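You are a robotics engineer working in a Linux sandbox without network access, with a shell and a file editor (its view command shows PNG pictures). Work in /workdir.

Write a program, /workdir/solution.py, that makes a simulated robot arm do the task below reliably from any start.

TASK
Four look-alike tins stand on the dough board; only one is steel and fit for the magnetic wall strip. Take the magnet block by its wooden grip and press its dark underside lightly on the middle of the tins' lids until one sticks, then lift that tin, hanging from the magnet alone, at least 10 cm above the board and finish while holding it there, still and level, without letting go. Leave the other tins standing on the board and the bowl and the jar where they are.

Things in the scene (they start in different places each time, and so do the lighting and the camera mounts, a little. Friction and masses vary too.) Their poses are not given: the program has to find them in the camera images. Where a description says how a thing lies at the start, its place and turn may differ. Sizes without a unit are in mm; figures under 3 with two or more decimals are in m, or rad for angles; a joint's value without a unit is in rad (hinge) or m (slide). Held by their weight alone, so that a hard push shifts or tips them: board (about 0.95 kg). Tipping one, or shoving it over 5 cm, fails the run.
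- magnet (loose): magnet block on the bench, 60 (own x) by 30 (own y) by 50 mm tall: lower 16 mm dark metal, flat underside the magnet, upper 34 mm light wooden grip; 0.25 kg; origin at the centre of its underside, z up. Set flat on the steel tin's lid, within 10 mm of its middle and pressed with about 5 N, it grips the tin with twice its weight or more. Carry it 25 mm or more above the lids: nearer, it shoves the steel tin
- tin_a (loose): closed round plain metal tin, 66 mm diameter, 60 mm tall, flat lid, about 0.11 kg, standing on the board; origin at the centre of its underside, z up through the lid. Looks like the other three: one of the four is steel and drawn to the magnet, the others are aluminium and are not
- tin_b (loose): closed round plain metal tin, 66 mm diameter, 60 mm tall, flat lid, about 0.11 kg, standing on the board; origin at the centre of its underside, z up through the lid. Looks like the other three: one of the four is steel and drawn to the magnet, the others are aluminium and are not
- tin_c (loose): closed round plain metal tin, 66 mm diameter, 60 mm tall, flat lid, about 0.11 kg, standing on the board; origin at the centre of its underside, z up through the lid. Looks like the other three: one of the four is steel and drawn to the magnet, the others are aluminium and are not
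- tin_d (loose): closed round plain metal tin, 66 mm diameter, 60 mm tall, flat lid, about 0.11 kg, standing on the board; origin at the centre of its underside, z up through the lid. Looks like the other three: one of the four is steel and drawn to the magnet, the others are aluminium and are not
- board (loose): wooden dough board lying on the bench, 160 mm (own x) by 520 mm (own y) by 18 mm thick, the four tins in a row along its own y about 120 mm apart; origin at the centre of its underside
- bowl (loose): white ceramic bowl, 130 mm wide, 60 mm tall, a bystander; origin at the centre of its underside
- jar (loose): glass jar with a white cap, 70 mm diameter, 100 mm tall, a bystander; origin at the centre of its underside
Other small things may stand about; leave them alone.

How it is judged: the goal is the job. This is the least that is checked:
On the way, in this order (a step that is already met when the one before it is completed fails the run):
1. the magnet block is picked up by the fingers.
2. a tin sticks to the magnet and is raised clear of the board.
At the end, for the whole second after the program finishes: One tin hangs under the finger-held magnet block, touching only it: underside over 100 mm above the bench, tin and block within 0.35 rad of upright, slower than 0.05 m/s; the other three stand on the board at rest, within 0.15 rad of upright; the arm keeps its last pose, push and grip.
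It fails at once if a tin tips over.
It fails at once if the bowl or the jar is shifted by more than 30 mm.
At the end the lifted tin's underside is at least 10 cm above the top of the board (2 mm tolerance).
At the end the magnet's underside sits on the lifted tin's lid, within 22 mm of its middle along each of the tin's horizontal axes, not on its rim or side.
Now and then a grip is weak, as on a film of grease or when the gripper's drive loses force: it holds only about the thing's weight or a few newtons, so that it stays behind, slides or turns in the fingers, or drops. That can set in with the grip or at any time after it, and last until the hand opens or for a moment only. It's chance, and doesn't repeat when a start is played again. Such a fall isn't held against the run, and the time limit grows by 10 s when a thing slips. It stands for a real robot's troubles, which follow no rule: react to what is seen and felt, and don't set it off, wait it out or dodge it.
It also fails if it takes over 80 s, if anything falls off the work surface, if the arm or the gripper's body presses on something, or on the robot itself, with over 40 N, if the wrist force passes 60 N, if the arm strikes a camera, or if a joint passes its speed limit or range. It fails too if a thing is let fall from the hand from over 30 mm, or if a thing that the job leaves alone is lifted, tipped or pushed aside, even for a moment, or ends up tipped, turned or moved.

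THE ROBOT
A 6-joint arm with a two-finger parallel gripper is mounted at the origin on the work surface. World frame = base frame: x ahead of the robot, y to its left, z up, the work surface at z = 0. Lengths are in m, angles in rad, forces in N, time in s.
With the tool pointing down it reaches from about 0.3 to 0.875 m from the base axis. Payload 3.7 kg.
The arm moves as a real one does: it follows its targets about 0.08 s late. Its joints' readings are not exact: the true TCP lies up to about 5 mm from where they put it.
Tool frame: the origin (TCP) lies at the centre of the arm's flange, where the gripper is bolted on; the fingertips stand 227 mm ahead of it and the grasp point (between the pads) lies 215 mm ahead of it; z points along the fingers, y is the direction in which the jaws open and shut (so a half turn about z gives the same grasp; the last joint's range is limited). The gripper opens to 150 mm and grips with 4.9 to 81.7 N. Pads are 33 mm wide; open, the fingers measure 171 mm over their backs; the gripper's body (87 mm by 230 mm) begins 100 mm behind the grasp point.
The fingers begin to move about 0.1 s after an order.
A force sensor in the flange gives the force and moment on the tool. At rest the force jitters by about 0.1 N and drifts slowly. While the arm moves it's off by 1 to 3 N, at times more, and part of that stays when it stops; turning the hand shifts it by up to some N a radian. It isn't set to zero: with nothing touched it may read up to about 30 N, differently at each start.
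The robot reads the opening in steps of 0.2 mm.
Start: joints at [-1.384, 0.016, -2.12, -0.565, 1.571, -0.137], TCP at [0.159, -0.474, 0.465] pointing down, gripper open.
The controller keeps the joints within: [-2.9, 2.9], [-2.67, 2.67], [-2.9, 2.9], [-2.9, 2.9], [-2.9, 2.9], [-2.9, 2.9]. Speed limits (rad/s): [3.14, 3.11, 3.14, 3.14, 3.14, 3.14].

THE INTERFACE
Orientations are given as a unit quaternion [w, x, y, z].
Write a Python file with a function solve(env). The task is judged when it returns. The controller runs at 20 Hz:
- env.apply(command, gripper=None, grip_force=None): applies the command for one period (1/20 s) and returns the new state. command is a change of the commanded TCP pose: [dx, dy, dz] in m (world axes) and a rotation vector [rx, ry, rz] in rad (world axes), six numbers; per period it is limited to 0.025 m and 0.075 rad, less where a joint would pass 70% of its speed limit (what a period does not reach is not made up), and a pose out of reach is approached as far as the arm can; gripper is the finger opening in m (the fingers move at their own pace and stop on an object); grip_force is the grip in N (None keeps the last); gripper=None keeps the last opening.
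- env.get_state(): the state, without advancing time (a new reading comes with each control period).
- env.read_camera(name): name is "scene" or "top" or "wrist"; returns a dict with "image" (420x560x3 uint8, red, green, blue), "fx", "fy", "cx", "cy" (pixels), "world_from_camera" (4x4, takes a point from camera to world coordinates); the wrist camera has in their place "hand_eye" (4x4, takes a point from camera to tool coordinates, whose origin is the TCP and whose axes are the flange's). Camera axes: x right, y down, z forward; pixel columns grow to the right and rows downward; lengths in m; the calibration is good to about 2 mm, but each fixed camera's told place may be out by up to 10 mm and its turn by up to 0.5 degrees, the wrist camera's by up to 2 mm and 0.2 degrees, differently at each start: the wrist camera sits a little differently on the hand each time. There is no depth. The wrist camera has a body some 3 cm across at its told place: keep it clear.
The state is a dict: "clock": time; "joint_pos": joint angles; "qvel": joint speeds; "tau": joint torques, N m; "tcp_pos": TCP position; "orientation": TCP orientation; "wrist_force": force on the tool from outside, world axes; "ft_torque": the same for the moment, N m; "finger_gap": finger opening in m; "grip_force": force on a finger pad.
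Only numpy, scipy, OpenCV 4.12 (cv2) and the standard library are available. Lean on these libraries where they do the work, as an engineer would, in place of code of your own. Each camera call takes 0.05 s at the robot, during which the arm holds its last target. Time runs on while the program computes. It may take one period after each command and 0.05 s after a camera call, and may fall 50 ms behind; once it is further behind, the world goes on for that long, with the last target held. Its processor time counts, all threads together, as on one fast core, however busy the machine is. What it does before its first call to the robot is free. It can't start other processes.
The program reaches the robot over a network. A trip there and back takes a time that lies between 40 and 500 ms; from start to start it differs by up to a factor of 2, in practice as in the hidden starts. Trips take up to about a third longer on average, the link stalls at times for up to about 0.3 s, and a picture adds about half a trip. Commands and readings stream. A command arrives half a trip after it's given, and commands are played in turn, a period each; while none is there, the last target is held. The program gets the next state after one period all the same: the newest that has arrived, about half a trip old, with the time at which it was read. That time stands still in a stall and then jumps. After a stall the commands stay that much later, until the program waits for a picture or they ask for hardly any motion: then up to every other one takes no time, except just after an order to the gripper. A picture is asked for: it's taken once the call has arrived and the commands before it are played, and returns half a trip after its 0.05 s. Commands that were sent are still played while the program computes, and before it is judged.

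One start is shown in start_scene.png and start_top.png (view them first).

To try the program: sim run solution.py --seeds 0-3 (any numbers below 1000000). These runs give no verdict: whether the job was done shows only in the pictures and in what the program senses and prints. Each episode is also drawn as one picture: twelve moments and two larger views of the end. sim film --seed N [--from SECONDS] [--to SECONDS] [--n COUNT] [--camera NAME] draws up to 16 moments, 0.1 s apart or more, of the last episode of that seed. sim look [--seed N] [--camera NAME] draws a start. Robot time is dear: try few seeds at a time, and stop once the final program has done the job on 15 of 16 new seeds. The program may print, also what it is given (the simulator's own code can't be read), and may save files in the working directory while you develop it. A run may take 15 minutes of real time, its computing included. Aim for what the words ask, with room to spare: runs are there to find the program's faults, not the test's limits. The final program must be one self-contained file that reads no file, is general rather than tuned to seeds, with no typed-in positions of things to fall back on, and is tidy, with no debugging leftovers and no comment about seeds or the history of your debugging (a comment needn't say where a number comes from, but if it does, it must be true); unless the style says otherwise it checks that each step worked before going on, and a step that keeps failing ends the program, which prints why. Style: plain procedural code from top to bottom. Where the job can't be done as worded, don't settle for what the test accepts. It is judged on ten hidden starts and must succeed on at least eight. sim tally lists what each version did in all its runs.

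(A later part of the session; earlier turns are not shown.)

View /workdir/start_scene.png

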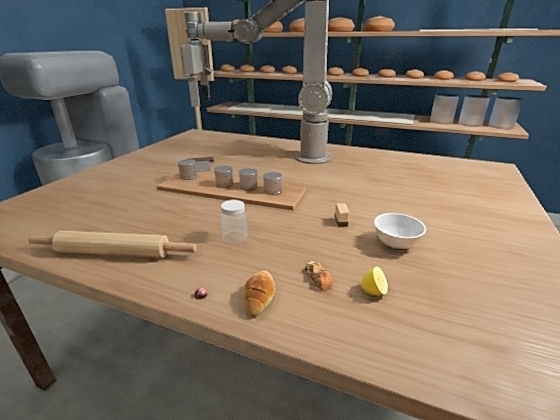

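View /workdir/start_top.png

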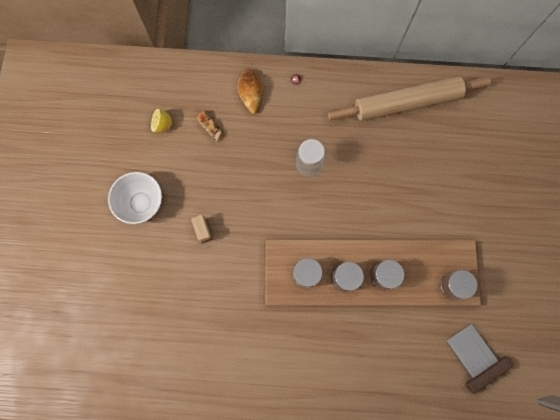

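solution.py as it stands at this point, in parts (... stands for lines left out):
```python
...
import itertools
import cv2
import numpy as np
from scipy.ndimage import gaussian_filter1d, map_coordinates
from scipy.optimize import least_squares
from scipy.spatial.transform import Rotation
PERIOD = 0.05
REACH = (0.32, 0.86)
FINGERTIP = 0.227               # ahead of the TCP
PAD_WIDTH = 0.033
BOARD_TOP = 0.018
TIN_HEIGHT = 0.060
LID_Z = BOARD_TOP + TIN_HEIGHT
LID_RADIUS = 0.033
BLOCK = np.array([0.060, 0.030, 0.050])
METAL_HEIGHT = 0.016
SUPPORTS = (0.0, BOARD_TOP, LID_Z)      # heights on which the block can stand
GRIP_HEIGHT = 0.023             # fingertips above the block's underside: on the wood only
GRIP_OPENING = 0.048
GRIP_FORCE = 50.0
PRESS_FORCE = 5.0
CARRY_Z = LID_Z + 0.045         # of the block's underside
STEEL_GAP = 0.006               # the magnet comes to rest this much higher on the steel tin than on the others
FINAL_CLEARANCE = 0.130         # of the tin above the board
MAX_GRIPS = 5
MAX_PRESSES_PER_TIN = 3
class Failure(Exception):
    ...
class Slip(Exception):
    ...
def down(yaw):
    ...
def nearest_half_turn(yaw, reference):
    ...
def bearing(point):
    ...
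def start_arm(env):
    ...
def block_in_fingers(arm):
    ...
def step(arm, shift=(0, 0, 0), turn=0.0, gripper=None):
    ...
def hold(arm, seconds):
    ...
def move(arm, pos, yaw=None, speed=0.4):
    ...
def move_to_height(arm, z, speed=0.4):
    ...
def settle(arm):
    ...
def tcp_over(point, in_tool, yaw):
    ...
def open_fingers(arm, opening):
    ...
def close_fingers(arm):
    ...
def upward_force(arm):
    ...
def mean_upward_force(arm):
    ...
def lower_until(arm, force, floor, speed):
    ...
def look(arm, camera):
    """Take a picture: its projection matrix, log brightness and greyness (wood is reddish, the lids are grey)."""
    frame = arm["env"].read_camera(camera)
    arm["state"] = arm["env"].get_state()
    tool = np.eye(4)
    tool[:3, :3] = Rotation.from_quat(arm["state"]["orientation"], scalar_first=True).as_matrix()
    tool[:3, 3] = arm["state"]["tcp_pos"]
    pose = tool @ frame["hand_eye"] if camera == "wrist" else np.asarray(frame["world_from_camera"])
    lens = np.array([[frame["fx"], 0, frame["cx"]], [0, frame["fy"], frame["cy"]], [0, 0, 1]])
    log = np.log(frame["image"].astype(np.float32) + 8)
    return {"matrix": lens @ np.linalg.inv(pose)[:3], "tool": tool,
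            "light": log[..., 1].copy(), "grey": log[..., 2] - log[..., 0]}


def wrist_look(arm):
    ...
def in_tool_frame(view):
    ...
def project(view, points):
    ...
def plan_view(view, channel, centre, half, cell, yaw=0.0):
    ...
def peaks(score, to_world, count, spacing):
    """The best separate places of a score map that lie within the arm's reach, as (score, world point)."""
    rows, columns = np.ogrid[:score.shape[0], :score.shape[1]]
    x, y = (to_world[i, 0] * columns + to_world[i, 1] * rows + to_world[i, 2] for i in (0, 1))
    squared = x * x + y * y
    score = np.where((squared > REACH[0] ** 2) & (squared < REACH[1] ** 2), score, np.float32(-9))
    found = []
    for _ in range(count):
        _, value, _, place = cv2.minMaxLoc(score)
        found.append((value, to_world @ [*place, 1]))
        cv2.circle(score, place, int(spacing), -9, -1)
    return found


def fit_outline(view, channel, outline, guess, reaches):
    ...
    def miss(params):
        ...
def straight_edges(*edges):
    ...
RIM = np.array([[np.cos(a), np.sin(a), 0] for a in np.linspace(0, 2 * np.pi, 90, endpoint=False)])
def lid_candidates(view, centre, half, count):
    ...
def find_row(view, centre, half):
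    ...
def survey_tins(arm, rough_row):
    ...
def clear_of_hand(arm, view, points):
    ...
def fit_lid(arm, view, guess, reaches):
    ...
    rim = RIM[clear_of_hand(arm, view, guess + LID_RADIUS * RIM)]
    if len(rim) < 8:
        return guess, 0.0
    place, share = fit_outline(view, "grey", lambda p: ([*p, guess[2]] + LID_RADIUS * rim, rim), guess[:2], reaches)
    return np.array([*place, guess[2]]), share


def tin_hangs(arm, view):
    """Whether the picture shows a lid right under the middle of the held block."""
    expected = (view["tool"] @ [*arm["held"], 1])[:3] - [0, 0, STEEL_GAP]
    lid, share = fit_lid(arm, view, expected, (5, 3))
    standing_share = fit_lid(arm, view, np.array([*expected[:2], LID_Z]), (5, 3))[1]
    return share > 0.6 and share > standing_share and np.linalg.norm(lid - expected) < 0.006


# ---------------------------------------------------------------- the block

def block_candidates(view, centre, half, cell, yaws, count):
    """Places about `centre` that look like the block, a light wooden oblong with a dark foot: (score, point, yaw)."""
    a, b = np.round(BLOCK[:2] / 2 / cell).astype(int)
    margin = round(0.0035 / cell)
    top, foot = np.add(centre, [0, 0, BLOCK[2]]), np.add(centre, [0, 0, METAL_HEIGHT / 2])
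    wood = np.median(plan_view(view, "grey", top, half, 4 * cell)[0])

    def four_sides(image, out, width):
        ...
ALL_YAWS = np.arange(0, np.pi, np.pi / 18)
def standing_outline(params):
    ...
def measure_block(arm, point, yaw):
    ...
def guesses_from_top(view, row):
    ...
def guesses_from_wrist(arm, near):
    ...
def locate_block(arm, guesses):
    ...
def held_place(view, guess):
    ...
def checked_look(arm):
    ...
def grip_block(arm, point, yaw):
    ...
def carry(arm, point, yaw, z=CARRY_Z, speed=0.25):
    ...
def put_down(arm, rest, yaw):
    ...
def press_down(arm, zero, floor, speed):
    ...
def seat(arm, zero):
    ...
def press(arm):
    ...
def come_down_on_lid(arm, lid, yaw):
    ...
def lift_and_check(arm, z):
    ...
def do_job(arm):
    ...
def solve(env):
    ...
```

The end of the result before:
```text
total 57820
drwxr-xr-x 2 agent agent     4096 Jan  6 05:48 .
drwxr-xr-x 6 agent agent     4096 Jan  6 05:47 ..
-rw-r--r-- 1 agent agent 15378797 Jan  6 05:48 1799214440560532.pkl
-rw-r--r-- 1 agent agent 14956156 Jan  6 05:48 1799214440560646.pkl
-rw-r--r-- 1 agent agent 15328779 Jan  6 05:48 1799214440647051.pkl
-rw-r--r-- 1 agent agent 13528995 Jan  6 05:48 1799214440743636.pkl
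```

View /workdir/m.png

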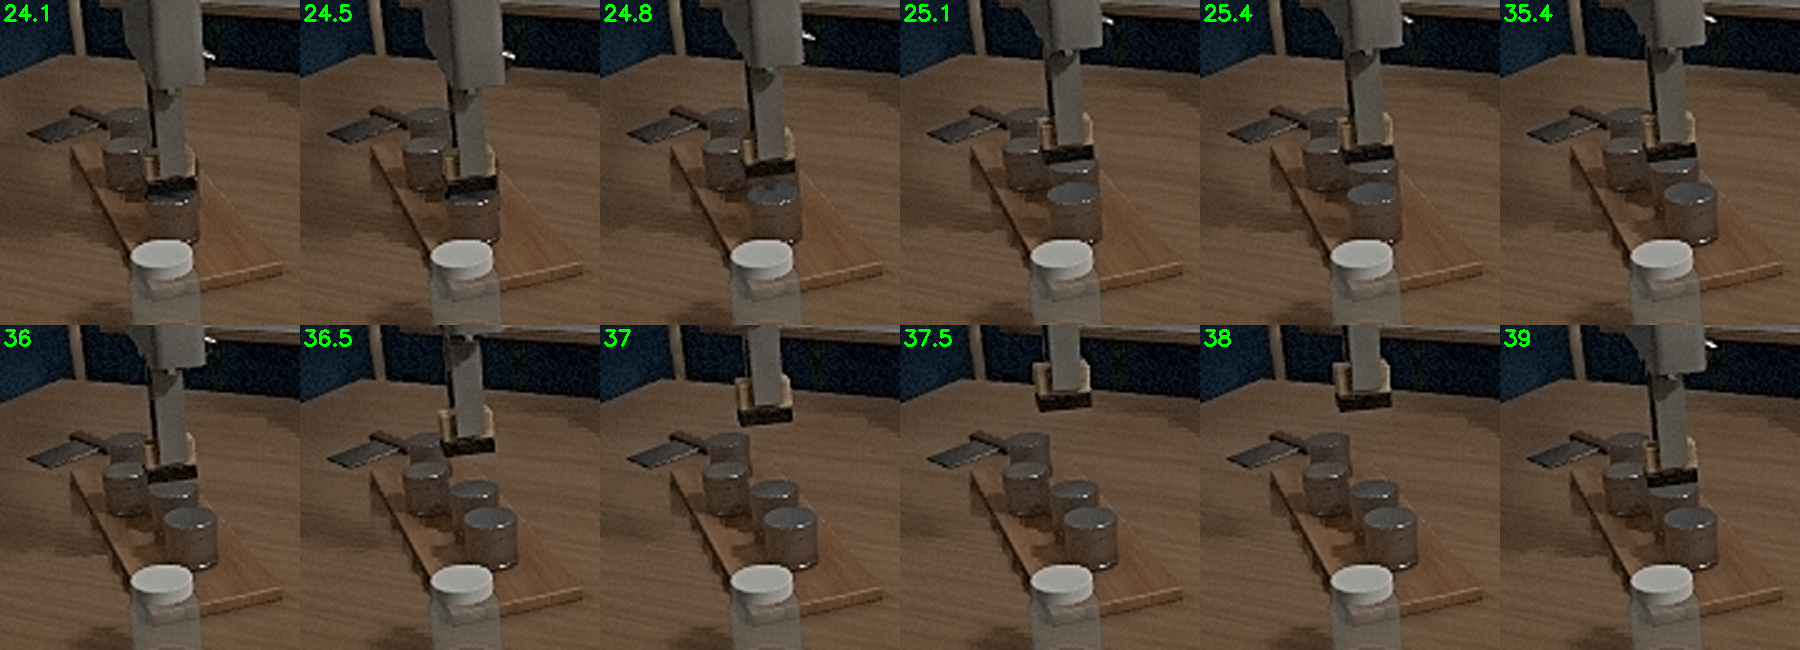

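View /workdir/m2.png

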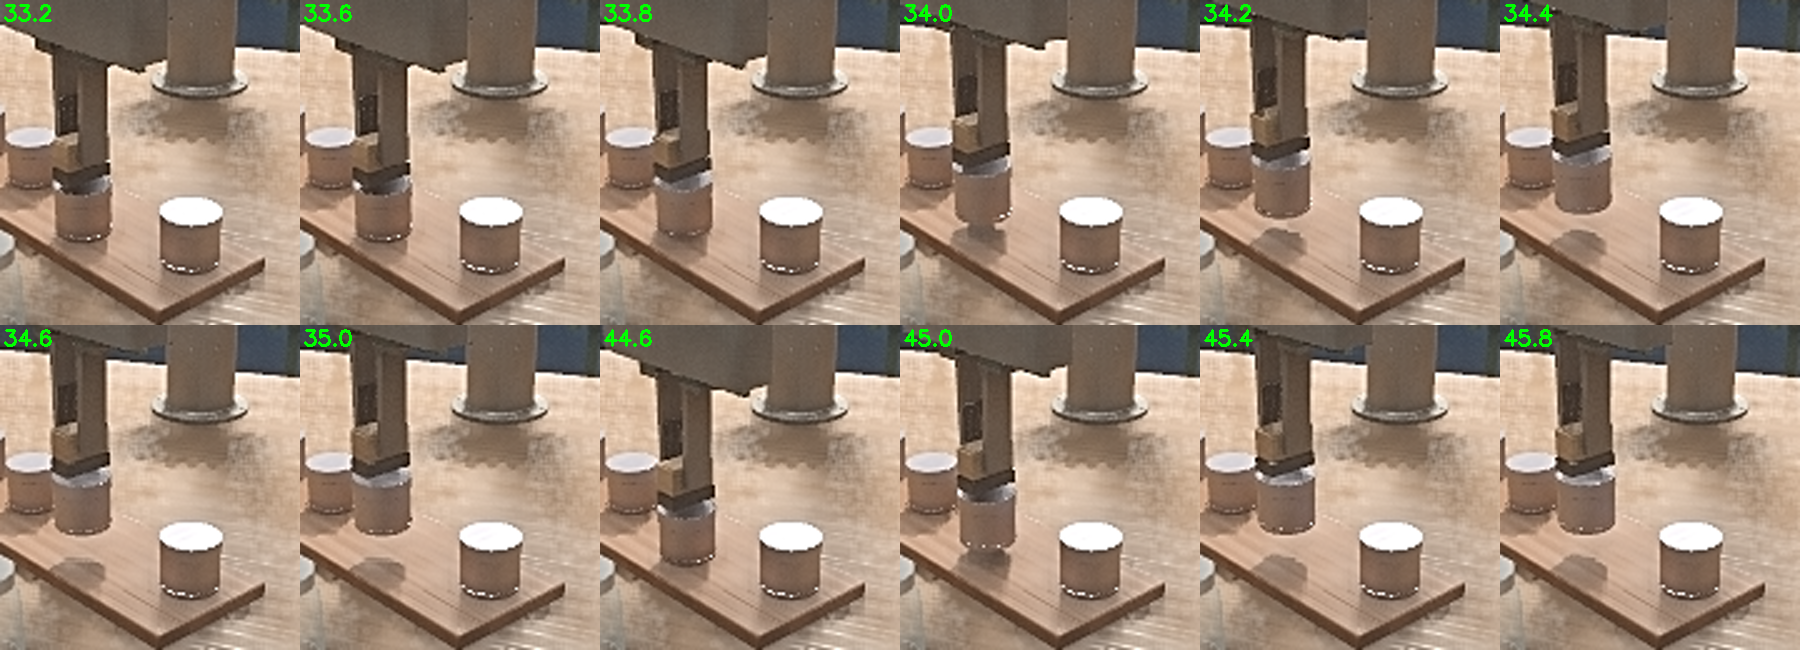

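```bash
cd /workdir; cat > t3.py <<'E'
import pickle,glob,numpy as np,cv2
np.set_printoptions(precision=1,suppress=True,linewidth=200)
for fn in sorted(glob.glob('r/*')):
    D,L=pickle.load(open(fn,'rb')); print(fn,len(D),D[3][2]['tcp_pos']*1000,L[-1][2]['clock'])
    if abs(D[3][2]['tcp_pos'][0]-.541)<.003: S2=(D,L)
    if abs(D[3][2]['tcp_pos'][0]-.466)<.005: S4=(D,L)
for (D,L),(a,b) in ((S2,(19.6,25.4)),(S2,(33.5,35.2)),(S4,(33,34.6))):
    print()
    for c,g,s in L:
        if a<s['clock']<b and (s['clock']>b-1.7 or round(s['clock']*20)%2): print(round(s['clock'],2),s['tcp_pos']*1000,s['wrist_force'],s['ft_torque']*100)
ims=[]
for D,L in (S2,S4):
    for n,f,s in D[5:17]:
        im=cv2.resize(f['image'][165:255,245:355,::-1],None,fx=2.7,fy=2.7,interpolation=cv2.INTER_CUBIC); cv2.putText(im,'%.1f'%s['clock'],(3,20),0,.7,(0,255,0),2); ims.append(im)
cv2.imwrite('m.png',np.vstack([np.hstack(ims[i:i+6]) for i in range(0,len(ims),6)]))
E
python3 t3.py
```

View /workdir/m.png

```text
r/1799214440560532.pkl 21 [399.8 443.4 250.5] 54.0583
r/1799214440560646.pkl 20 [540.8 310.1 250.5] 79.8917
r/1799214440647051.pkl 21 [443.  349.9 360.9] 52.75
r/1799214440743636.pkl 18 [467.1 277.9 250.5] 79.825

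19.76 [567.2 -93.4 337. ] [-0.1 -0.6 -7.2] [19.1 -6.8  1.5]
20.05 [567.2 -93.4 335.9] [ 0.3 -0.8 -7.6] [ 17.6 -21.7   0.2]
20.17 [567.2 -93.4 335.6] [ 0.  -0.7 -7. ] [ 25.  -19.4   0.6]
20.26 [567.2 -93.4 335.6] [ 0.  -0.7 -6.9] [ 24.1 -18.6   0. ]
20.57 [567.2 -93.4 335.3] [-0.4 -0.4 -5.8] [31.9 -6.8  1.3]
20.67 [567.2 -93.4 335.1] [-1.  -0.2 -3.8] [34.  15.9  1.6]
20.96 [567.3 -93.4 334.8] [-2.   0.  -1.2] [41.6 40.6  1.3]
21.05 [567.3 -93.4 334.8] [-2.1  0.3 -1.2] [42.9 40.4  1. ]
21.17 [567.3 -93.4 334.8] [-2.1  0.  -1.1] [41.5 39.2  1. ]
21.27 [567.3 -93.4 334.8] [-2.2 -0.  -1.3] [41.5 40.   1.5]
21.35 [567.2 -93.4 334.8] [-1.5  0.1 -0.8] [37.6 24.   0.9]
21.47 [567.1 -93.4 334.7] [ 1.  -0.5 -1.4] [ 22.2 -46.3   2.7]
21.55 [566.8 -93.3 334.7] [ 2.1 -1.2 -2.1] [  5.3 -68.6   2.1]
21.77 [566.2 -94.3 334.7] [ 0.6  0.9 -0.7] [ 66.3 -27.5   1.9]
22.07 [568.6 -94.8 334.9] [ 0.1 -2.9 -7.1] [-10.1   4.8   1.9]
22.17 [569.  -93.5 334.9] [-0.4 -2.1 -7.1] [-13.8  -5.3   1. ]
22.27 [568.8 -92.2 334.9] [ 0.9 -2.2 -5. ] [-23.8 -25.7   1.8]
22.37 [567.5 -91.4 334.8] [ 1.5 -2.1 -5.1] [ -6.6 -38.7   3. ]
22.47 [566.  -91.  334.9] [ 1.  -2.1 -5.7] [  5.3 -38.    3. ]
22.55 [565.1 -91.6 334.9] [ 0.9 -0.9 -5.6] [ 36.4 -30.6   4.2]
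22.74 [564.9 -94.6 335. ] [-0.6 -1.6 -8.5] [8.5 0.9 1. ]
22.87 [566.8 -95.7 335. ] [-0.1 -1.1 -9.1] [ 7.8 -3.3  2.3]
22.97 [568.3 -95.9 335. ] [-0.6 -1.4 -8.7] [ 0.1 -0.2  0.5]
23.05 [569.  -95.2 335. ] [-0.8 -1.7 -7.7] [-8.2 -3.8  0.5]
23.66 [566.2 -92.8 334.7] [ 0.1  0.8 -1.2] [ 63.5 -21.9   3.8]
23.73 [566.2 -93.2 334.7] [-0.3  0.5 -1.5] [ 59.3 -16.    3.2]
23.77 [566.3 -93.5 334.7] [-0.2  0.5 -2.3] [55.2 -9.9  1.8]
23.82 [566.5 -93.6 334.8] [-1.   0.1 -2.3] [51.4  5.3  1.5]
23.87 [566.7 -93.7 334.8] [-1.1 -0.1 -1.7] [47.4 23.   1.9]
23.91 [566.8 -93.8 334.8] [-1.6  0.  -1.5] [42.2 28.8  1. ]
23.97 [567.  -93.8 334.7] [-1.7 -0.  -1.8] [37.2 31.9  2.6]
24.02 [567.  -93.8 334.7] [-1.3  0.1 -1.7] [38.  27.6  1.2]
24.07 [567.  -93.8 334.7] [-1.5  0.1 -1.8] [38.2 25.9  1.9]
24.12 [567.  -93.8 334.7] [-1.3  0.1 -1.7] [37.4 27.7  5.2]
24.16 [567.  -93.8 334.7] [-1.4  0.2 -1.5] [37.6 26.2  3.9]
24.21 [567.  -93.8 334.7] [-1.5  0.2 -1.7] [39.4 27.6  2.7]
24.24 [567.  -93.8 334.7] [-1.4  0.3 -1.6] [38.1 26.4  3.5]
24.31 [567.  -93.8 334.7] [-1.4  0.  -1.8] [37.1 28.5  2.2]
24.37 [567.  -93.8 334.7] [-1.   0.1 -1.3] [35.8 19.1  3.6]
24.4 [567.1 -93.8 334.7] [-1.  -0.1 -1.2] [36.1 16.   1.8]
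24.46 [567.2 -93.9 334.8] [ 1.8 -1.  -4.7] [  4.1 -48.6   0.8]
24.51 [567.1 -93.8 334.9] [ 0.3 -1.6 -9.9] [  4.2 -10.8   2.2]
24.57 [566.7 -93.7 336.2] [ -0.1  -1.7 -10.4] [ 7.  -0.2  2.1]
24.61 [566.7 -93.6 338.4] [  0.1  -1.4 -11. ] [10.2 -0.5  2.4]
24.66 [566.8 -93.6 342.4] [ 0.1 -1.9 -9.1] [ 8.1 -4.9  3.6]
24.72 [567.  -93.6 347.9] [-0.4 -1.9 -9.5] [ 6.  -9.5  0.4]
24.77 [567.2 -93.6 353.4] [ 0.1 -1.  -8.8] [ 6.9 -9.9  1.1]
24.82 [567.2 -93.5 357.1] [-0.5 -1.1 -8.8] [ 7.6 -6.1  1.8]
24.87 [567.2 -93.5 361.2] [ 0.5 -1.7 -8.1] [ 6.7 -6.   2.8]
24.92 [567.2 -93.5 365. ] [ 0.1 -1.2 -9.1] [ 7.1 -5.9  4.6]
24.98 [567.2 -93.5 368.8] [-0.  -1.1 -8.5] [ 7.4 -7.9  2.7]
25.02 [567.2 -93.4 371. ] [-0.1 -0.8 -8.9] [ 7.7 -6.9  1.3]
25.06 [567.2 -93.4 372.8] [-0.3 -1.1 -9.1] [ 8.6 -7.9  1.5]
25.06 [567.2 -93.4 372.8] [-0.3 -1.1 -9.1] [ 8.6 -7.9  1.5]
25.06 [567.2 -93.4 372.8] [-0.3 -1.1 -9.1] [ 8.6 -7.9  1.5]
25.22 [567.2 -93.4 374.6] [ 0.2 -0.9 -9.4] [ 7.5 -8.2  1.2]

33.52 [561.2 -92.1 334.7] [ 0.1  0.9 -1.4] [ 62.9 -21.    3.3]
33.59 [561.2 -92.6 334.7] [-0.7  0.6 -3. ] [52.6 -7.4  1.4]
33.63 [561.4 -92.7 334.7] [-1.6  0.7 -1.4] [55.5 16.9  0.5]
33.69 [561.7 -92.9 334.7] [-2.   0.2 -1. ] [47.3 33.6  0. ]
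33.74 [562.  -93.  334.7] [-2.4 -0.1 -0.5] [42.  40.5  1.2]
33.78 [562.1 -93.  334.7] [-2.3  0.1 -0.4] [39.2 42.   2.3]
33.83 [562.1 -93.  334.7] [-1.8 -0.1 -0.5] [41.1 36.2  1.5]
33.89 [562.1 -93.  334.7] [-1.9 -0.1 -0.5] [39.7 36.   4.4]
33.94 [562.1 -93.  334.7] [-1.7 -0.2 -0.9] [39.6 38.6  0.8]
34.0 [562.1 -93.  334.7] [-1.8 -0.1 -0.8] [40.6 35.9  1.3]
34.03 [562.1 -93.  334.7] [-1.7  0.  -0.6] [38.6 35.7  1.6]
34.09 [562.1 -93.  334.7] [-1.7 -0.1 -0.7] [40.  36.6  2.7]
34.13 [562.1 -93.  334.7] [-1.5 -0.2 -0.2] [38.8 29.1  2.4]
34.18 [562.1 -93.  334.6] [-0.  -0.5 -1. ] [ 29.7 -20.    1.6]
34.23 [562.1 -93.  334.8] [ 1.5 -1.9 -6.8] [  2.5 -38.7   3.8]
34.3 [561.7 -92.9 335.4] [  0.4  -1.  -10.9] [ 9.7 -0.7  0.4]
34.34 [561.5 -92.9 337.1] [ -0.6  -1.1 -10.9] [9.  0.2 2.3]
34.4 [561.6 -92.9 341.2] [  0.1  -0.9 -10.7] [ 8.6 -5.1  2.5]
34.45 [561.8 -92.9 345.7] [  0.1  -1.7 -10.5] [ 7.7 -6.1  1.5]
34.47 [561.8 -93.  347.3] [  0.3  -1.5 -10.9] [ 7.5 -9.4  2.1]
34.47 [561.8 -93.  347.3] [  0.3  -1.5 -10.9] [ 7.5 -9.4  2.1]
34.59 [562.1 -93.  358.8] [ -0.6  -0.2 -10.1] [ 7.2 -7.   2.6]
34.62 [562.1 -93.  361.5] [-0.8 -0.5 -9.9] [ 8.3 -4.5 -0.7]
34.7 [562.3 -93.  365.5] [ 0.3 -1.3 -9.7] [  5.  -15.9   0. ]
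34.75 [562.2 -92.9 366. ] [  0.1  -1.3 -10.8] [  7.2 -10.2   2.4]
34.78 [562.  -92.8 366.5] [-0.7 -2.  -9.9] [ 9.3 -3.7  2. ]
34.85 [562.  -92.7 369.4] [-0.5 -1.6 -8.8] [ 7.5 -4.9  2.7]
34.89 [562.2 -92.7 371.7] [-0.3 -1.7 -8.7] [ 8.4 -6.8  2.5]
34.95 [562.3 -92.7 374.2] [ 0.1 -1.2 -8.3] [  7.2 -10.5   1.3]
35.0 [562.4 -92.6 375. ] [-0.8 -1.2 -7.8] [ 8.3 -9.8 -0.5]
35.05 [562.3 -92.6 375. ] [-0.6 -1.3 -9.1] [ 6.2 -5.7  2.3]
35.1 [562.3 -92.6 374.9] [-0.4 -1.2 -8.9] [ 7.6 -4.9  1.3]

33.05 [604.   48.9 334.8] [-5.4 -0.3  3.7] [37.8 50.8 -0.1]
33.1 [604.3  48.9 334.7] [-6.3 -0.5  4.2] [25.6 64.1  0.7]
33.14 [604.5  48.8 334.7] [-5.8 -0.5  4. ] [24.8 60.9  0.9]
33.19 [604.5  48.8 334.7] [-5.9 -0.4  3.8] [22.9 59.8  1.6]
33.25 [604.5  48.8 334.7] [-5.6 -0.6  4. ] [24.1 59.4  2.1]
33.3 [604.5  48.8 334.7] [-5.8 -0.4  4.1] [24.3 59.4  1.5]
33.35 [604.5  48.8 334.7] [-5.6 -0.4  4.1] [25.8 58.5  0.2]
33.38 [604.5  48.8 334.7] [-6.1 -0.5  3.9] [23.7 59.3  0.8]
33.4 [604.5  48.8 334.7] [-6.  -0.4  3.8] [24.  60.1  2.6]
33.45 [604.5  48.8 334.7] [-5.9 -0.3  4. ] [24.  59.9  0.6]
33.55 [604.5  48.8 334.7] [-5.8 -0.2  3.9] [24.3 57.4  2.8]
33.6 [604.5  48.8 334.7] [-5.  -0.5  4.8] [22.9 29.2  1.6]
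33.65 [604.6  48.8 334.8] [-2.6 -0.9 -0.3] [  5.6 -28.9   1.6]
33.7 [604.4  48.8 334.9] [-3.3 -2.1 -4.5] [-6.6  3.2  1. ]
33.75 [604.   48.8 335.8] [-4.2 -1.2 -6.1] [-3.1 17.9  0.3]
33.78 [603.9  48.8 337.3] [-3.4 -1.3 -5.4] [-3.2 16.3  2.1]
33.83 [604.   48.8 340.2] [-3.7 -1.1 -6.1] [-2.9 12.4  2.2]
33.84 [604.   48.8 341.6] [-3.2 -0.8 -6.1] [-3.6 11.9 -0.4]
33.84 [604.   48.8 341.6] [-3.2 -0.8 -6.1] [-3.6 11.9 -0.4]
33.84 [604.   48.8 341.6] [-3.2 -0.8 -6.1] [-3.6 11.9 -0.4]
33.84 [604.   48.8 341.6] [-3.2 -0.8 -6.1] [-3.6 11.9 -0.4]
34.1 [604.7  48.8 364.2] [-3.5 -1.2 -5.1] [-1.5 10.4  0.3]
34.14 [604.8  48.8 365.6] [-3.3 -1.7 -4.2] [-4.6  5.2  2.8]
34.2 [604.7  48.8 365.5] [-4.1 -1.6 -5.6] [-3.7 15.8 -0.3]
34.25 [604.7  48.8 365.2] [-3.3 -1.2 -4.9] [-3.3 -0.6  1.6]
34.3 [604.4  48.8 365.1] [-4.1 -1.7 -6.3] [-3.3 15.   0.1]
34.35 [604.4  48.8 366.8] [-4.1 -1.7 -6.7] [-2.4 16.4  0.4]
34.38 [604.4  48.8 368.7] [-4.1 -1.9 -5.6] [-2.3 12.7  0.6]
34.45 [604.7  48.9 372.7] [-4.1 -1.7 -5.8] [-3.6  8.2  0.2]
34.5 [604.8  49.  374.5] [-3.7 -1.7 -4.5] [-5.1  6.7  0.3]
34.52 [604.8  49.  374.9] [-3.9 -2.1 -4.7] [-3.3  7.4  0.6]
34.58 [604.8  49.  374.9] [-3.5 -1.4 -5.5] [-4.4  9.8  0.3]
34.59 [604.8  49.  374.9] [-3.9 -1.9 -5.6] [-4.2 15.   1.4]
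```

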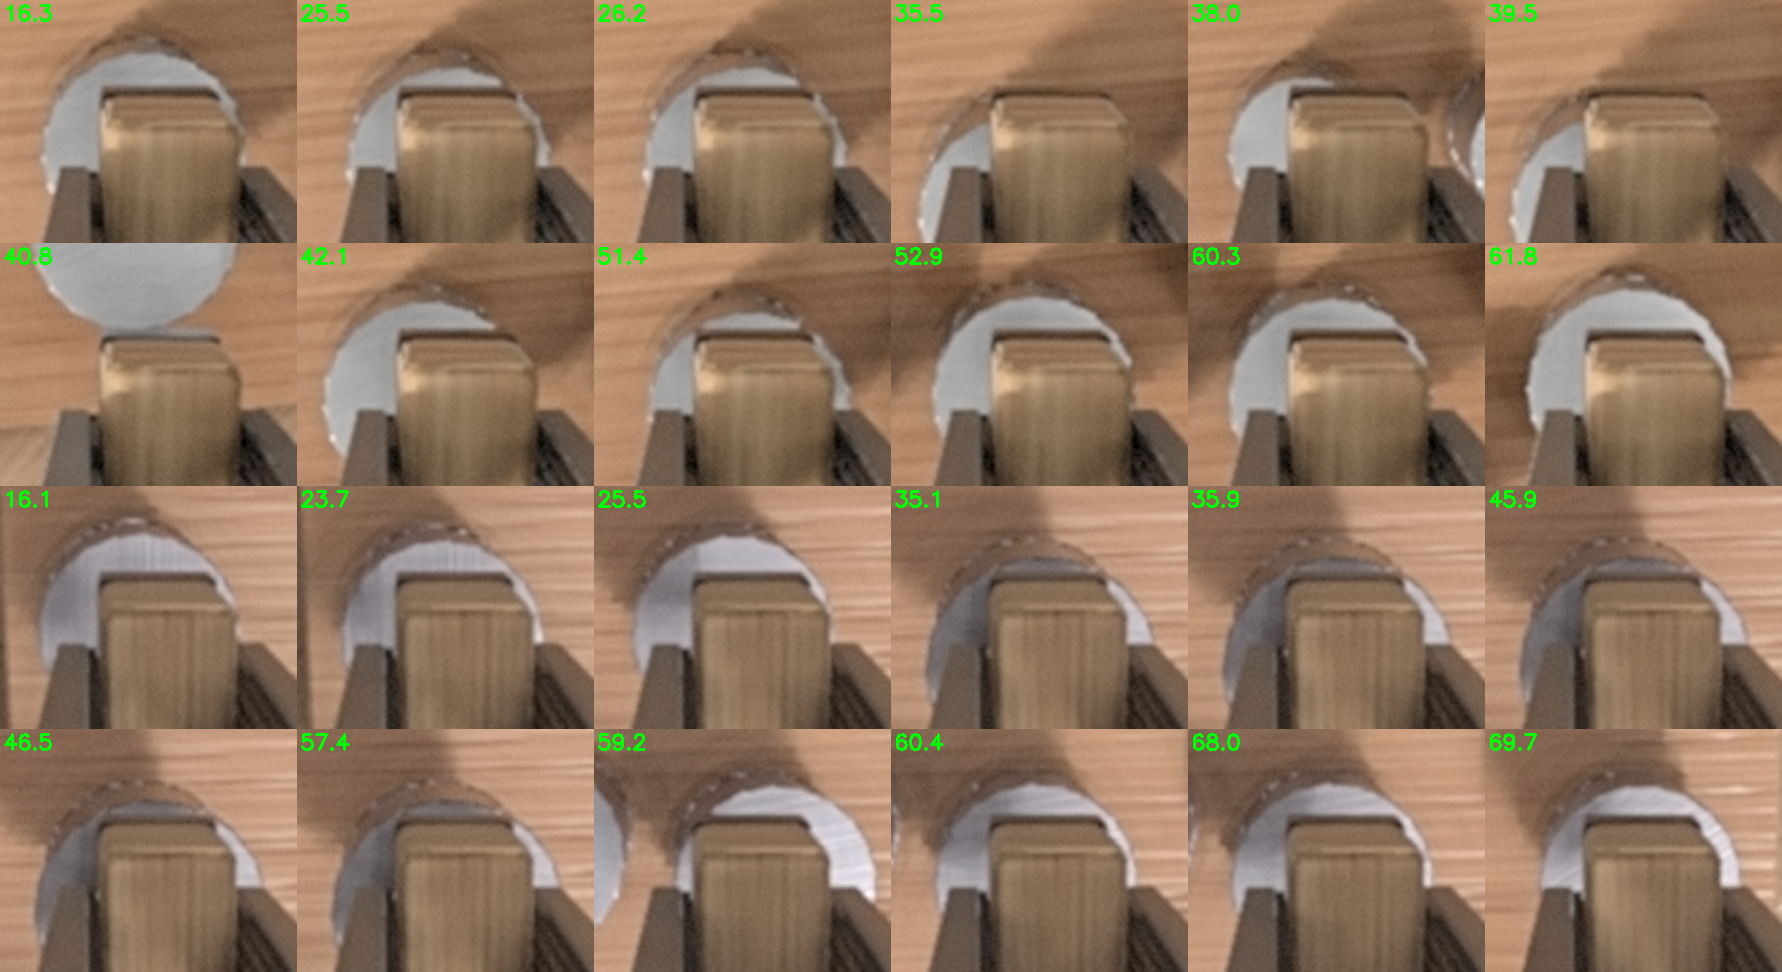

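```bash
cd /workdir; cat > x1.py <<'E'

def do_job(arm):
    top = look(arm, "top")
    rough_row = find_row(top, [0.3, 0], 0.65)
    guesses = guesses_from_top(top, rough_row)
    lids, row_yaw = survey_tins(arm, rough_row)
    rest, rest_yaw = locate_block(arm, guesses)
    grip_block(arm, rest, rest_yaw)
    move_to_height(arm, CARRY_Z + arm["held"][2], 0.15)
    lid=lids[np.argmax(lids[:,1])] if lids[:,1].max()<0 else lids[np.argsort(lids[:,1])[2]]
    lid=come_down_on_lid(arm, lid, row_yaw)
    on=LID_Z + arm["held"][2]; zero=mean_upward_force(arm); out=[]
    h=lambda:round((arm["state"]["tcp_pos"][2]-on)*1000,1)
    for i in range(400):
        step(arm,[0,0,-.0001]); f=upward_force(arm)-zero
        if i%4==0: out.append((float(h()),round(float(f),1)))
        if f>30 or h()<-2: break
    print(out); out=[]; look(arm,'wrist'); look(arm,'scene')
    for i in range(200):
        step(arm,[0,0,.0001]); f=upward_force(arm)-zero
        if i%4==0: out.append((float(h()),round(float(f),1)))
        if h()>12: break
    print(out); wrist_look(arm); look(arm,'scene')
    for v in (.1,.2,.3,.45):
        for i in range(3): step(arm,[0,0,v*PERIOD])
        hold(arm,.4); move_to_height(arm,on+.02,.1); wrist_look(arm)
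    return 0
E
cat solution.py x1.py wrap.py > dev.py; rm -rf r0; mv r r0; mkdir r; sim run dev.py --seeds 2; cat > sheet.py <<'E'
import pickle,glob,numpy as np,cv2,sys
ims=[]
for fn in sorted(glob.glob('r/*'))[-int(sys.argv[1]):]:
    D,L=pickle.load(open(fn,'rb'))
    for n,f,s in [d for d in D if d[0]=='wrist'][-int(sys.argv[2]):]:
        im=cv2.resize(f['image'][165:255,245:355,::-1],None,fx=2.7,fy=2.7,interpolation=cv2.INTER_CUBIC); cv2.putText(im,'%.1f'%s['clock'],(3,20),0,.7,(0,255,0),2); ims.append(im)
while len(ims)%6: ims.append(ims[0]*0)
cv2.imwrite('m.png',np.vstack([np.hstack(ims[i:i+6]) for i in range(0,len(ims),6)]))
E
python3 sheet.py 1 7
```

View /workdir/m.png

```text
seed 2: ran (42.63 s, 0.57 s of it while the program computed)
  peaks (forces smoothed over 0.04 s; joint_speed as a share of its limit): {'wrist_N': 30.19, 'joint_speed': 0.44}
  printed:
      6.9 block [5.411e-01 3.103e-01 5.000e-04 5.162e-01] 0.93
     11.2 held [ 0.3 -1.3] 0.62
     15.6 held [-0.2 -0.5] 0.69
     15.6 lid [ 0.5685 -0.0926  0.078 ] 1.1 0.97
     24.6 [(14.2, -0.1), (14.2, -0.1), (14.4, 0.1), (14.6, -0.4), (14.1, -0.6), (13.2, 0.2), (12.8, 0.3), (12.3, 0.5), (11.9, 0.4), (11.5, 0.3), (11.1, 0.4), (10.8, 0.2), (10.5, 0.2), (10.1, 0.0), (9.7, 0.5), (9.3, 0.2), (8.9, -0.0), (8.6, -0.2), (8.3, 0.4), (7.8, 0.7), (7.4, 1.3), (7.1, 2.5), (6.8, 4.1), (6.5, 6.6), (6.3, 8.8), (6.2, 10.4), (6.1, 11.6), (5.9, 13.2), (5.8, 14.1), (5.7, 16.3), (5.6, 16.8), (5.4, 19.8), (5.3, 21.4), (5.2, 22.4), (5.1, 24.0), (5.0, 25.2), (4.8, 26.3), (4.7, 27.9), (4.6, 29.1)]
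     32.3 [(4.2, 31.3), (4.2, 31.0), (4.2, 31.3), (4.2, 31.2), (4.2, 29.0), (4.3, 26.8), (4.4, 23.1), (4.4, 18.7), (4.5, 15.0), (4.6, 14.5), (4.6, 13.3), (4.6, 12.4), (4.7, 11.3), (4.7, 10.1), (4.8, 8.9), (4.8, 7.9), (4.9, 7.2), (4.9, 5.7), (5.1, 3.2), (5.2, 0.5), (5.6, -0.8), (6.6, -1.2), (7.2, -1.3), (7.7, -1.5), (8.2, -1.2), (8.6, -1.2), (8.9, -1.4), (8.9, -1.4), (9.6, -1.5), (10.0, -1.7), (10.4, -1.8), (10.8, -1.6), (11.2, -1.9), (11.5, -1.6), (12.0, -1.8)]
     40.9 tin 1 of the row is steel and hangs from the magnet
     41.2 /workdir/r/1799214596050141.pkl
seed 2 drawn, picture: /workdir/pics/film_11_2.png
1 run
```

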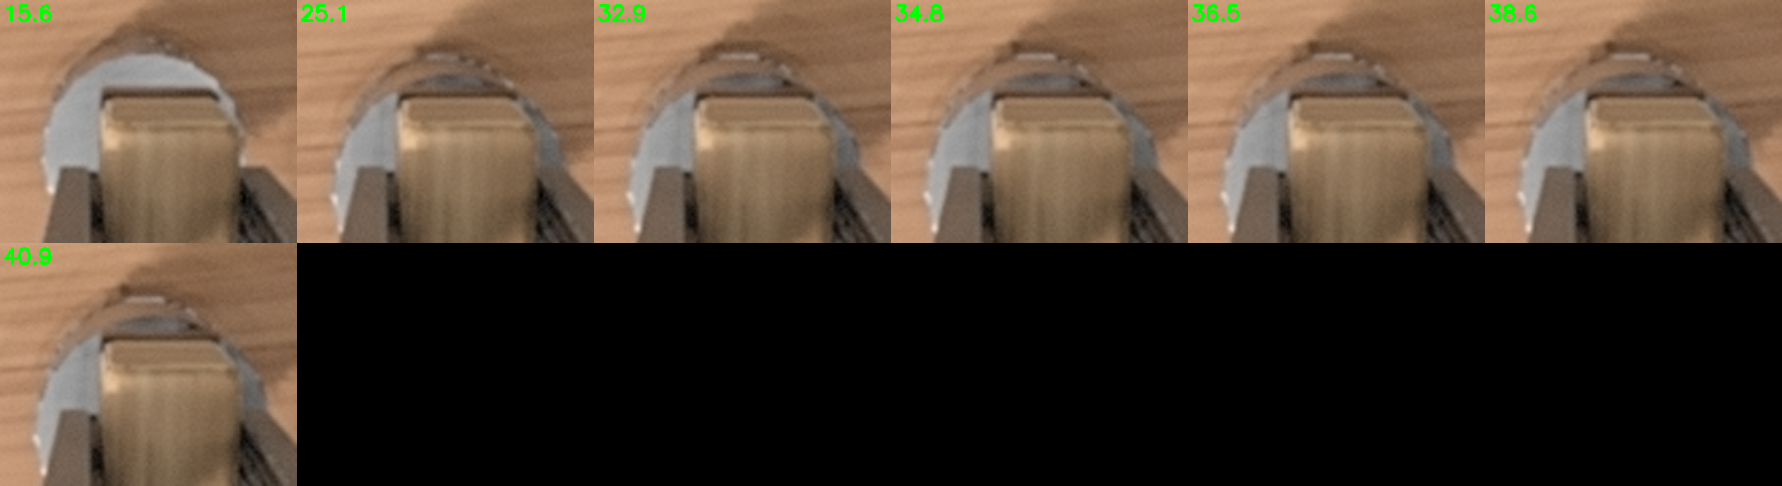

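```bash
cd /workdir; python3 - <<'E'
s=open('solution.py').read()
i=s.index("def tin_hangs"); j=s.index("# ---------------------------------------------------------------- the block")
s=s[:i]+'''def tin_hangs(arm, view):
    """Whether a lid's rim shows on both sides of the fingers as wide as it does right under the block."""
    centre = (view["tool"] @ [*arm["held"], 1])[:3] - [0, 0, STEEL_GAP]
    rim = RIM[clear_of_hand(arm, view, centre + LID_RADIUS * RIM)]
    pixels = project(view, centre + np.array([LID_RADIUS - 0.002, LID_RADIUS + 0.003])[:, None, None] * rim)
    inside, outside = map_coordinates(view["grey"], [pixels[..., 1], pixels[..., 0]], order=1)
    sideways = rim @ view["tool"][:3, 1]
    sides = [(inside - outside)[side] for side in (sideways > 0.6, sideways < -0.6)]
    print("hang", [(len(s), np.median(s).round(2)) for s in sides])
    return all(len(side) > 0 and np.median(side) > 0.12 for side in sides)


'''+s[j:]
open('solution.py','w').write(s)
E
cat > t4.py <<'E'
import pickle,glob,sys,numpy as np,cv2
import solution as S
class E:
    def read_camera(s,n): return s.f
    def get_state(s): return s.s
out=[]
S.print=lambda *a: out.append(' '.join(str(x) for x in a).replace('np.float32',''))
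for fn in sorted(glob.glob(sys.argv[1])):
    D,L=pickle.load(open(fn,'rb')); print(fn); held=None
    for n,f,s in D:
        if n!='wrist' or abs(s['finger_gap']-.03)>.003: continue
        e=E(); e.f=f; e.s=s; arm={'env':e}; v=S.look(arm,'wrist')
        if held is None: held=S.held_place(v,[0,0,.2505])[0]
        arm['held']=held; out.clear()
        r=S.tin_hangs(arm,v); print('%.1f z=%.3f'%(s['clock'],s['tcp_pos'][2]),r,out[-1])
E
python3 t4.py 'r*/*.pkl'
```

```text
r/1799214596050141.pkl
11.2 z=0.250 False hang [(2, (-0.06)), (13, (0.0))]
15.6 z=0.374 False hang [(3, (0.03)), (13, (0.29))]
25.1 z=0.333 True hang [(3, (0.46)), (13, (0.36))]
32.9 z=0.342 True hang [(3, (0.45)), (13, (0.39))]
34.8 z=0.348 True hang [(3, (0.45)), (13, (0.37))]
36.5 z=0.349 True hang [(3, (0.46)), (13, (0.37))]
38.6 z=0.348 True hang [(3, (0.46)), (13, (0.37))]
40.9 z=0.349 True hang [(3, (0.48)), (13, (0.37))]
r0/1799214440560532.pkl
11.3 z=0.251 False hang [(3, (0.01)), (12, (-0.0))]
13.1 z=0.375 False hang [(3, (0.02)), (12, (-0.01))]
15.5 z=0.374 False hang [(3, (0.09)), (11, (0.25))]
22.6 z=0.374 False hang [(3, (0.0)), (11, (0.34))]
24.1 z=0.374 False hang [(3, (0.05)), (11, (0.31))]
31.4 z=0.374 False hang [(3, (0.02)), (11, (0.37))]
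32.9 z=0.374 True hang [(3, (0.14)), (11, (0.27))]
41.8 z=0.374 True hang [(3, (0.35)), (11, (0.4))]
44.0 z=0.465 True hang [(3, (0.31)), (11, (0.39))]
45.3 z=0.465 True hang [(3, (0.31)), (11, (0.39))]
46.6 z=0.465 True hang [(3, (0.31)), (11, (0.39))]
47.9 z=0.465 True hang [(3, (0.3)), (11, (0.39))]
49.2 z=0.465 True hang [(3, (0.3)), (11, (0.39))]
50.5 z=0.465 True hang [(3, (0.3)), (11, (0.39))]
51.8 z=0.465 True hang [(3, (0.31)), (11, (0.39))]
53.1 z=0.465 True hang [(3, (0.3)), (11, (0.4))]
54.3 z=0.465 True hang [(3, (0.3)), (11, (0.39))]
r0/1799214440560646.pkl
11.3 z=0.250 False hang [(2, (-0.05)), (13, (0.01))]
13.2 z=0.374 False hang [(2, (0.0)), (13, (-0.0))]
16.3 z=0.374 False hang [(3, (0.03)), (13, (0.31))]
25.5 z=0.375 True hang [(3, (0.16)), (13, (0.21))]
26.2 z=0.374 True hang [(3, (0.16)), (13, (0.22))]
35.5 z=0.375 False hang [(3, (-0.03)), (13, (0.17))]
38.0 z=0.465 False hang [(3, (-0.16)), (13, (0.37))]
39.5 z=0.374 False hang [(3, (0.01)), (13, (0.15))]
40.8 z=0.374 False hang [(3, (0.01)), (13, (0.0))]
42.1 z=0.374 False hang [(3, (0.03)), (13, (0.09))]
51.4 z=0.375 False hang [(3, (0.34)), (13, (0.09))]
52.9 z=0.374 False hang [(3, (0.02)), (13, (0.24))]
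60.3 z=0.374 False hang [(3, (-0.01)), (13, (0.25))]
61.8 z=0.374 False hang [(3, (0.11)), (13, (0.23))]
69.1 z=0.374 False hang [(3, (0.04)), (13, (0.36))]
70.7 z=0.374 False hang [(3, (-0.0)), (13, (0.31))]
78.0 z=0.374 False hang [(3, (-0.02)), (13, (0.31))]
r0/1799214440647051.pkl
13.3 z=0.251 False hang [(2, (0.0)), (12, (-0.01))]
25.5 z=0.250 False hang [(3, (0.01)), (12, (-0.0))]
27.6 z=0.374 False hang [(3, (0.02)), (12, (0.0))]
30.0 z=0.374 False hang [(3, (0.03)), (12, (0.28))]
38.9 z=0.374 True hang [(3, (0.37)), (12, (0.35))]
41.5 z=0.465 True hang [(3, (0.31)), (12, (0.35))]
43.0 z=0.465 True hang [(3, (0.3)), (12, (0.35))]
44.5 z=0.465 True hang [(3, (0.3)), (12, (0.35))]
45.9 z=0.465 True hang [(3, (0.32)), (12, (0.34))]
47.4 z=0.465 True hang [(3, (0.3)), (12, (0.34))]
48.9 z=0.465 True hang [(3, (0.3)), (12, (0.35))]
50.3 z=0.465 True hang [(3, (0.29)), (12, (0.35))]
51.7 z=0.465 True hang [(3, (0.29)), (12, (0.35))]
53.2 z=0.465 True hang [(3, (0.31)), (12, (0.35))]
r0/1799214440743636.pkl
11.9 z=0.251 False hang [(3, (-0.01)), (13, (-0.01))]
14.1 z=0.374 False hang [(3, (-0.01)), (13, (0.0))]
16.1 z=0.374 False hang [(3, (-0.01)), (13, (0.17))]
23.7 z=0.374 False hang [(3, (-0.0)), (13, (0.21))]
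25.5 z=0.374 False hang [(3, (0.02)), (13, (0.2))]
35.1 z=0.375 True hang [(3, (0.29)), (13, (0.35))]
35.9 z=0.374 True hang [(3, (0.29)), (13, (0.35))]
45.9 z=0.374 True hang [(3, (0.32)), (13, (0.36))]
46.5 z=0.374 True hang [(3, (0.31)), (13, (0.36))]
57.4 z=0.375 True hang [(3, (0.29)), (13, (0.36))]
59.2 z=0.374 False hang [(3, (0.03)), (13, (-0.05))]
60.4 z=0.374 False hang [(3, (0.01)), (13, (0.23))]
68.0 z=0.374 False hang [(3, (0.01)), (13, (0.22))]
69.7 z=0.374 False hang [(3, (0.12)), (13, (0.13))]
77.8 z=0.374 False hang [(3, (-0.0)), (13, (0.29))]
```

```bash
cd /workdir; python3 - <<'E'
s=open('x1.py').read()
i=s.index("    lid=come_down")
s=s[:i]+'''    on=LID_Z + arm["held"][2]
    h=lambda:round((arm["state"]["tcp_pos"][2]-on)*1000,1)
    for F in (6,9.5,13):
        lid=come_down_on_lid(arm, lid, row_yaw); zero=mean_upward_force(arm)
        lower_until(arm,zero+1.5,on,.004); hold(arm,.3); lower_until(arm,zero+F-1.5,on,.0015); hold(arm,.4)
        print('F',round(upward_force(arm)-zero,1),h())
        move_to_height(arm,on+.012,.01); move_to_height(arm,on+.03,.04)
        for v in (0,.08,.16,.28,.45):
            zs=[]
            for i in range(10):
                step(arm,[0,0,v*PERIOD*(i<2)]); zs.append((arm['state']['clock'],arm['state']['qvel']))
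            move_to_height(arm,on+.04,.15); view=wrist_look(arm)
            if not tin_hangs(arm,view): print('off at',v); break
            move_to_height(arm,on+.03,.1)
    return 0
'''
open('x2.py','w').write(s)
E
sed 's/np.median(side) > 0.12/np.median(side) > 0.25/' solution.py | cat - x2.py wrap.py > dev.py; sim run dev.py --seeds 2 | grep -v held;  sim run dev.py --seeds 4 | grep -v held
```

```text
seed 2: ran (53.65 s, 0.63 s of it while the program computed)
  peaks (forces smoothed over 0.04 s; joint_speed as a share of its limit): {'wrist_N': 12.9, 'joint_speed': 0.4}
  printed:
      6.8 block [ 5.413e-01  3.100e-01 -5.000e-04  5.179e-01] 0.93
     15.6 lid [ 0.5684 -0.0927  0.078 ] 1.2 0.94
     20.2 F 5.1 6.3
     23.3 hang [(3, np.float32(0.13)), (13, np.float32(0.35))]
     23.3 off at 0
     24.2 lid [ 0.5671 -0.0931  0.078 ] 1.4 0.87
     28.5 F 9.8 8.2
     31.6 hang [(3, np.float32(0.43)), (13, np.float32(0.38))]
     33.0 hang [(3, np.float32(-0.0)), (13, np.float32(0.06))]
     33.0 off at 0.08
     33.9 lid [ 0.5674 -0.0805  0.078 ] 12.6 0.33
     36.6 lid [ 0.5675 -0.0771  0.078 ] 2.7 0.94
     41.6 F 13.4 7.9
     44.8 hang [(3, np.float32(0.43)), (13, np.float32(0.38))]
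     46.4 hang [(3, np.float32(0.42)), (13, np.float32(0.37))]
     48.1 hang [(3, np.float32(0.42)), (13, np.float32(0.37))]
     50.0 hang [(3, np.float32(0.42)), (13, np.float32(0.37))]
     51.9 hang [(3, np.float32(-0.01)), (13, np.float32(-0.01))]
     51.9 off at 0.45
     51.9 tin 1 of the row is steel and hangs from the magnet
     52.3 /workdir/r/1799214712078919.pkl
seed 2 drawn, picture: /workdir/pics/film_12_2.png
1 run
seed 4: ran (69.38 s, 0.68 s of it while the program computed)
  peaks (forces smoothed over 0.04 s; joint_speed as a share of its limit): {'wrist_N': 11.22, 'joint_speed': 0.36}
  printed:
      7.4 block [ 0.4659  0.2754 -0.0108 -0.3037] 0.98
     15.7 lid [0.6052 0.0493 0.078 ] 2.3 1.0
     20.0 F 7.6 6.4
     23.5 hang [(3, np.float32(0.34)), (13, np.float32(0.33))]
     25.0 hang [(3, np.float32(0.31)), (13, np.float32(0.32))]
     26.8 hang [(3, np.float32(0.3)), (13, np.float32(0.32))]
     28.8 hang [(3, np.float32(0.01)), (13, np.float32(0.23))]
     28.8 off at 0.28
     29.9 lid [0.606  0.0492 0.078 ] 0.8 1.0
     34.5 F 7.7 6.4
     37.9 hang [(3, np.float32(0.32)), (13, np.float32(0.35))]
     39.5 hang [(3, np.float32(0.34)), (13, np.float32(0.33))]
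     41.3 hang [(3, np.float32(0.34)), (13, np.float32(0.33))]
     43.3 hang [(3, np.float32(0.01)), (13, np.float32(-0.0))]
     43.3 off at 0.28
     44.4 lid [0.6005 0.0517 0.078 ] 6.0 0.0
     47.5 lid [0.587  0.0441 0.078 ] 5.5 0.26
     50.5 lid [0.5832 0.0492 0.078 ] 3.5 1.0
     56.0 F 13.4 5.8
     59.6 hang [(3, np.float32(0.34)), (13, np.float32(0.33))]
     61.2 hang [(3, np.float32(0.34)), (13, np.float32(0.34))]
     63.0 hang [(3, np.float32(0.34)), (13, np.float32(0.34))]
     65.0 hang [(3, np.float32(0.33)), (13, np.float32(0.35))]
     67.2 hang [(3, np.float32(0.33)), (13, np.float32(0.34))]
     67.5 tin 1 of the row is steel and hangs from the magnet
     67.9 /workdir/r/1799214764755390.pkl
seed 4 drawn, picture: /workdir/pics/film_13_4.png
1 run
```

```bash
cd /workdir; python3 - <<'E'
import pickle,numpy as np,glob
np.set_printoptions(precision=1,suppress=True,linewidth=200)
D,L=pickle.load(open('r0/1799214440647051.pkl','rb'))
for c,g,s in L:
    if 12.3<s['clock']<14.5: print(round(s['clock'],2),g,s['tcp_pos']*1000,s['wrist_force'],round(s['finger_gap']*1000,1),round(s['grip_force'],1))
for fn in sorted(glob.glob('r*/*.pkl')):
    D,L=pickle.load(open(fn,'rb')); g=np.array([(s['clock'],s['grip_force']) for c,_,s in L if abs(s['finger_gap']-.03)<.001])[12:]
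    print(fn,g[:,1].min(),g[g[:,1].argmin(),0],g[:,1].max())
E
```

```text
12.32 None [519.7 305.4 249.9] [1.1 0.1 0. ] 48.0 0.0
12.37 None [519.7 305.4 249.9] [ 1.  -0.2  0.2] 48.0 0.0
12.43 None [519.7 305.4 249.9] [ 1.  -0.3  0. ] 48.0 0.0
12.48 None [519.7 305.4 250. ] [ 0.9  0.2 -0.2] 48.0 0.0
12.53 None [519.7 305.4 250.2] [ 0.7  0.3 -0.1] 45.1 0.0
12.59 None [519.7 305.4 250.3] [ 0.8  0.5 -0.6] 37.0 0.0
12.62 None [519.7 305.3 250.3] [ 0.6 -0.3 -0.3] 33.1 0.6
12.64 None [519.7 305.4 250.4] [-0.1  3.6 -1.7] 29.9 49.4
12.69 None [519.7 305.4 250.4] [ 0.7  0.1 -1.5] 29.9 49.9
12.75 None [519.7 305.4 250.4] [ 0.7 -0.4 -1.6] 29.9 49.9
12.82 None [519.7 305.4 250.4] [ 0.9  0.1 -1.8] 29.9 49.9
13.34 None [519.7 305.4 250.6] [ 0.6 -0.  -1.5] 29.9 11.0
13.38 None [519.7 305.4 250.6] [ 0.7  0.  -1.4] 29.9 11.0
13.38 None [519.7 305.4 250.6] [ 0.7  0.  -1.4] 29.9 11.0
13.43 None [519.7 305.4 250.6] [ 0.4  0.1 -1.5] 29.9 11.0
13.53 None [519.7 305.4 250.6] [ 0.8 -0.  -1.5] 29.9 11.0
13.57 None [519.7 305.4 250.6] [ 0.5  0.1 -1.6] 29.9 11.0
13.62 None [519.7 305.4 250.8] [ 0.6 -0.4 -2. ] 29.9 11.0
13.69 None [519.6 305.4 251.9] [ 0.8 -0.1 -1.2] 29.9 11.0
13.72 None [519.6 305.4 252.8] [ 0.6  0.3 -2. ] 29.9 11.0
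13.78 None [519.6 305.4 254.7] [ 0.2 -0.1 -1. ] 29.9 11.0
13.84 None [519.6 305.4 259.1] [ 0.7 -0.1 -2. ] 29.9 11.0
13.88 None [519.6 305.4 262.9] [ 0.6 -0.4 -1.5] 29.9 11.0
13.93 None [519.7 305.4 268.3] [ 0.5 -0.  -1.3] 29.9 11.0
13.98 None [519.7 305.4 274.3] [ 0.1 -0.  -0.9] 28.1 0.1
14.03 None [519.8 305.4 280.9] [-0.4  0.6 -0.3] 11.5 0.0
14.07 0.048 [519.8 305.5 286.6] [-0.5  0.8 -0. ] 4.8 0.0
14.13 None [519.8 305.5 294.9] [-0.2  0.3 -0.4] 1.4 0.0
14.18 None [519.8 305.5 302.2] [ 0.6 -0.1  0.1] 0.5 0.0
14.23 None [519.8 305.5 309.4] [ 0.9 -0.3 -0.8] 0.5 0.0
14.28 None [519.8 305.5 316.2] [ 1.2 -0.1 -0.7] 0.5 0.0
14.34 None [519.8 305.4 324.5] [ 1.1 -0.  -0.7] 0.5 0.0
14.39 None [519.9 305.5 331.2] [ 0.6 -0.7  1.8] 0.5 0.0
14.44 None [520.1 305.6 334.7] [ 1.  -0.   1.4] 0.5 0.0
14.49 None [520.  305.6 334.5] [ 0.4  0.3 -0.6] 4.2 0.0
r/1799214596050141.pkl 49.898507595062256 22.9667 49.92186784744263
r/1799214712078919.pkl 29.91740047931671 13.95 50.00105559825897
r/1799214764755390.pkl 49.95556175708771 49.2917 49.95775759220123
r0/1799214440560532.pkl 49.94227945804596 39.6 49.94849145412445
r0/1799214440560646.pkl 49.88067448139191 14.8667 49.888293743133545
r0/1799214440647051.pkl 11.034687906503677 13.9333 49.98645722866058
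r0/1799214440743636.pkl 49.946229457855225 58.3333 49.957117438316345
```

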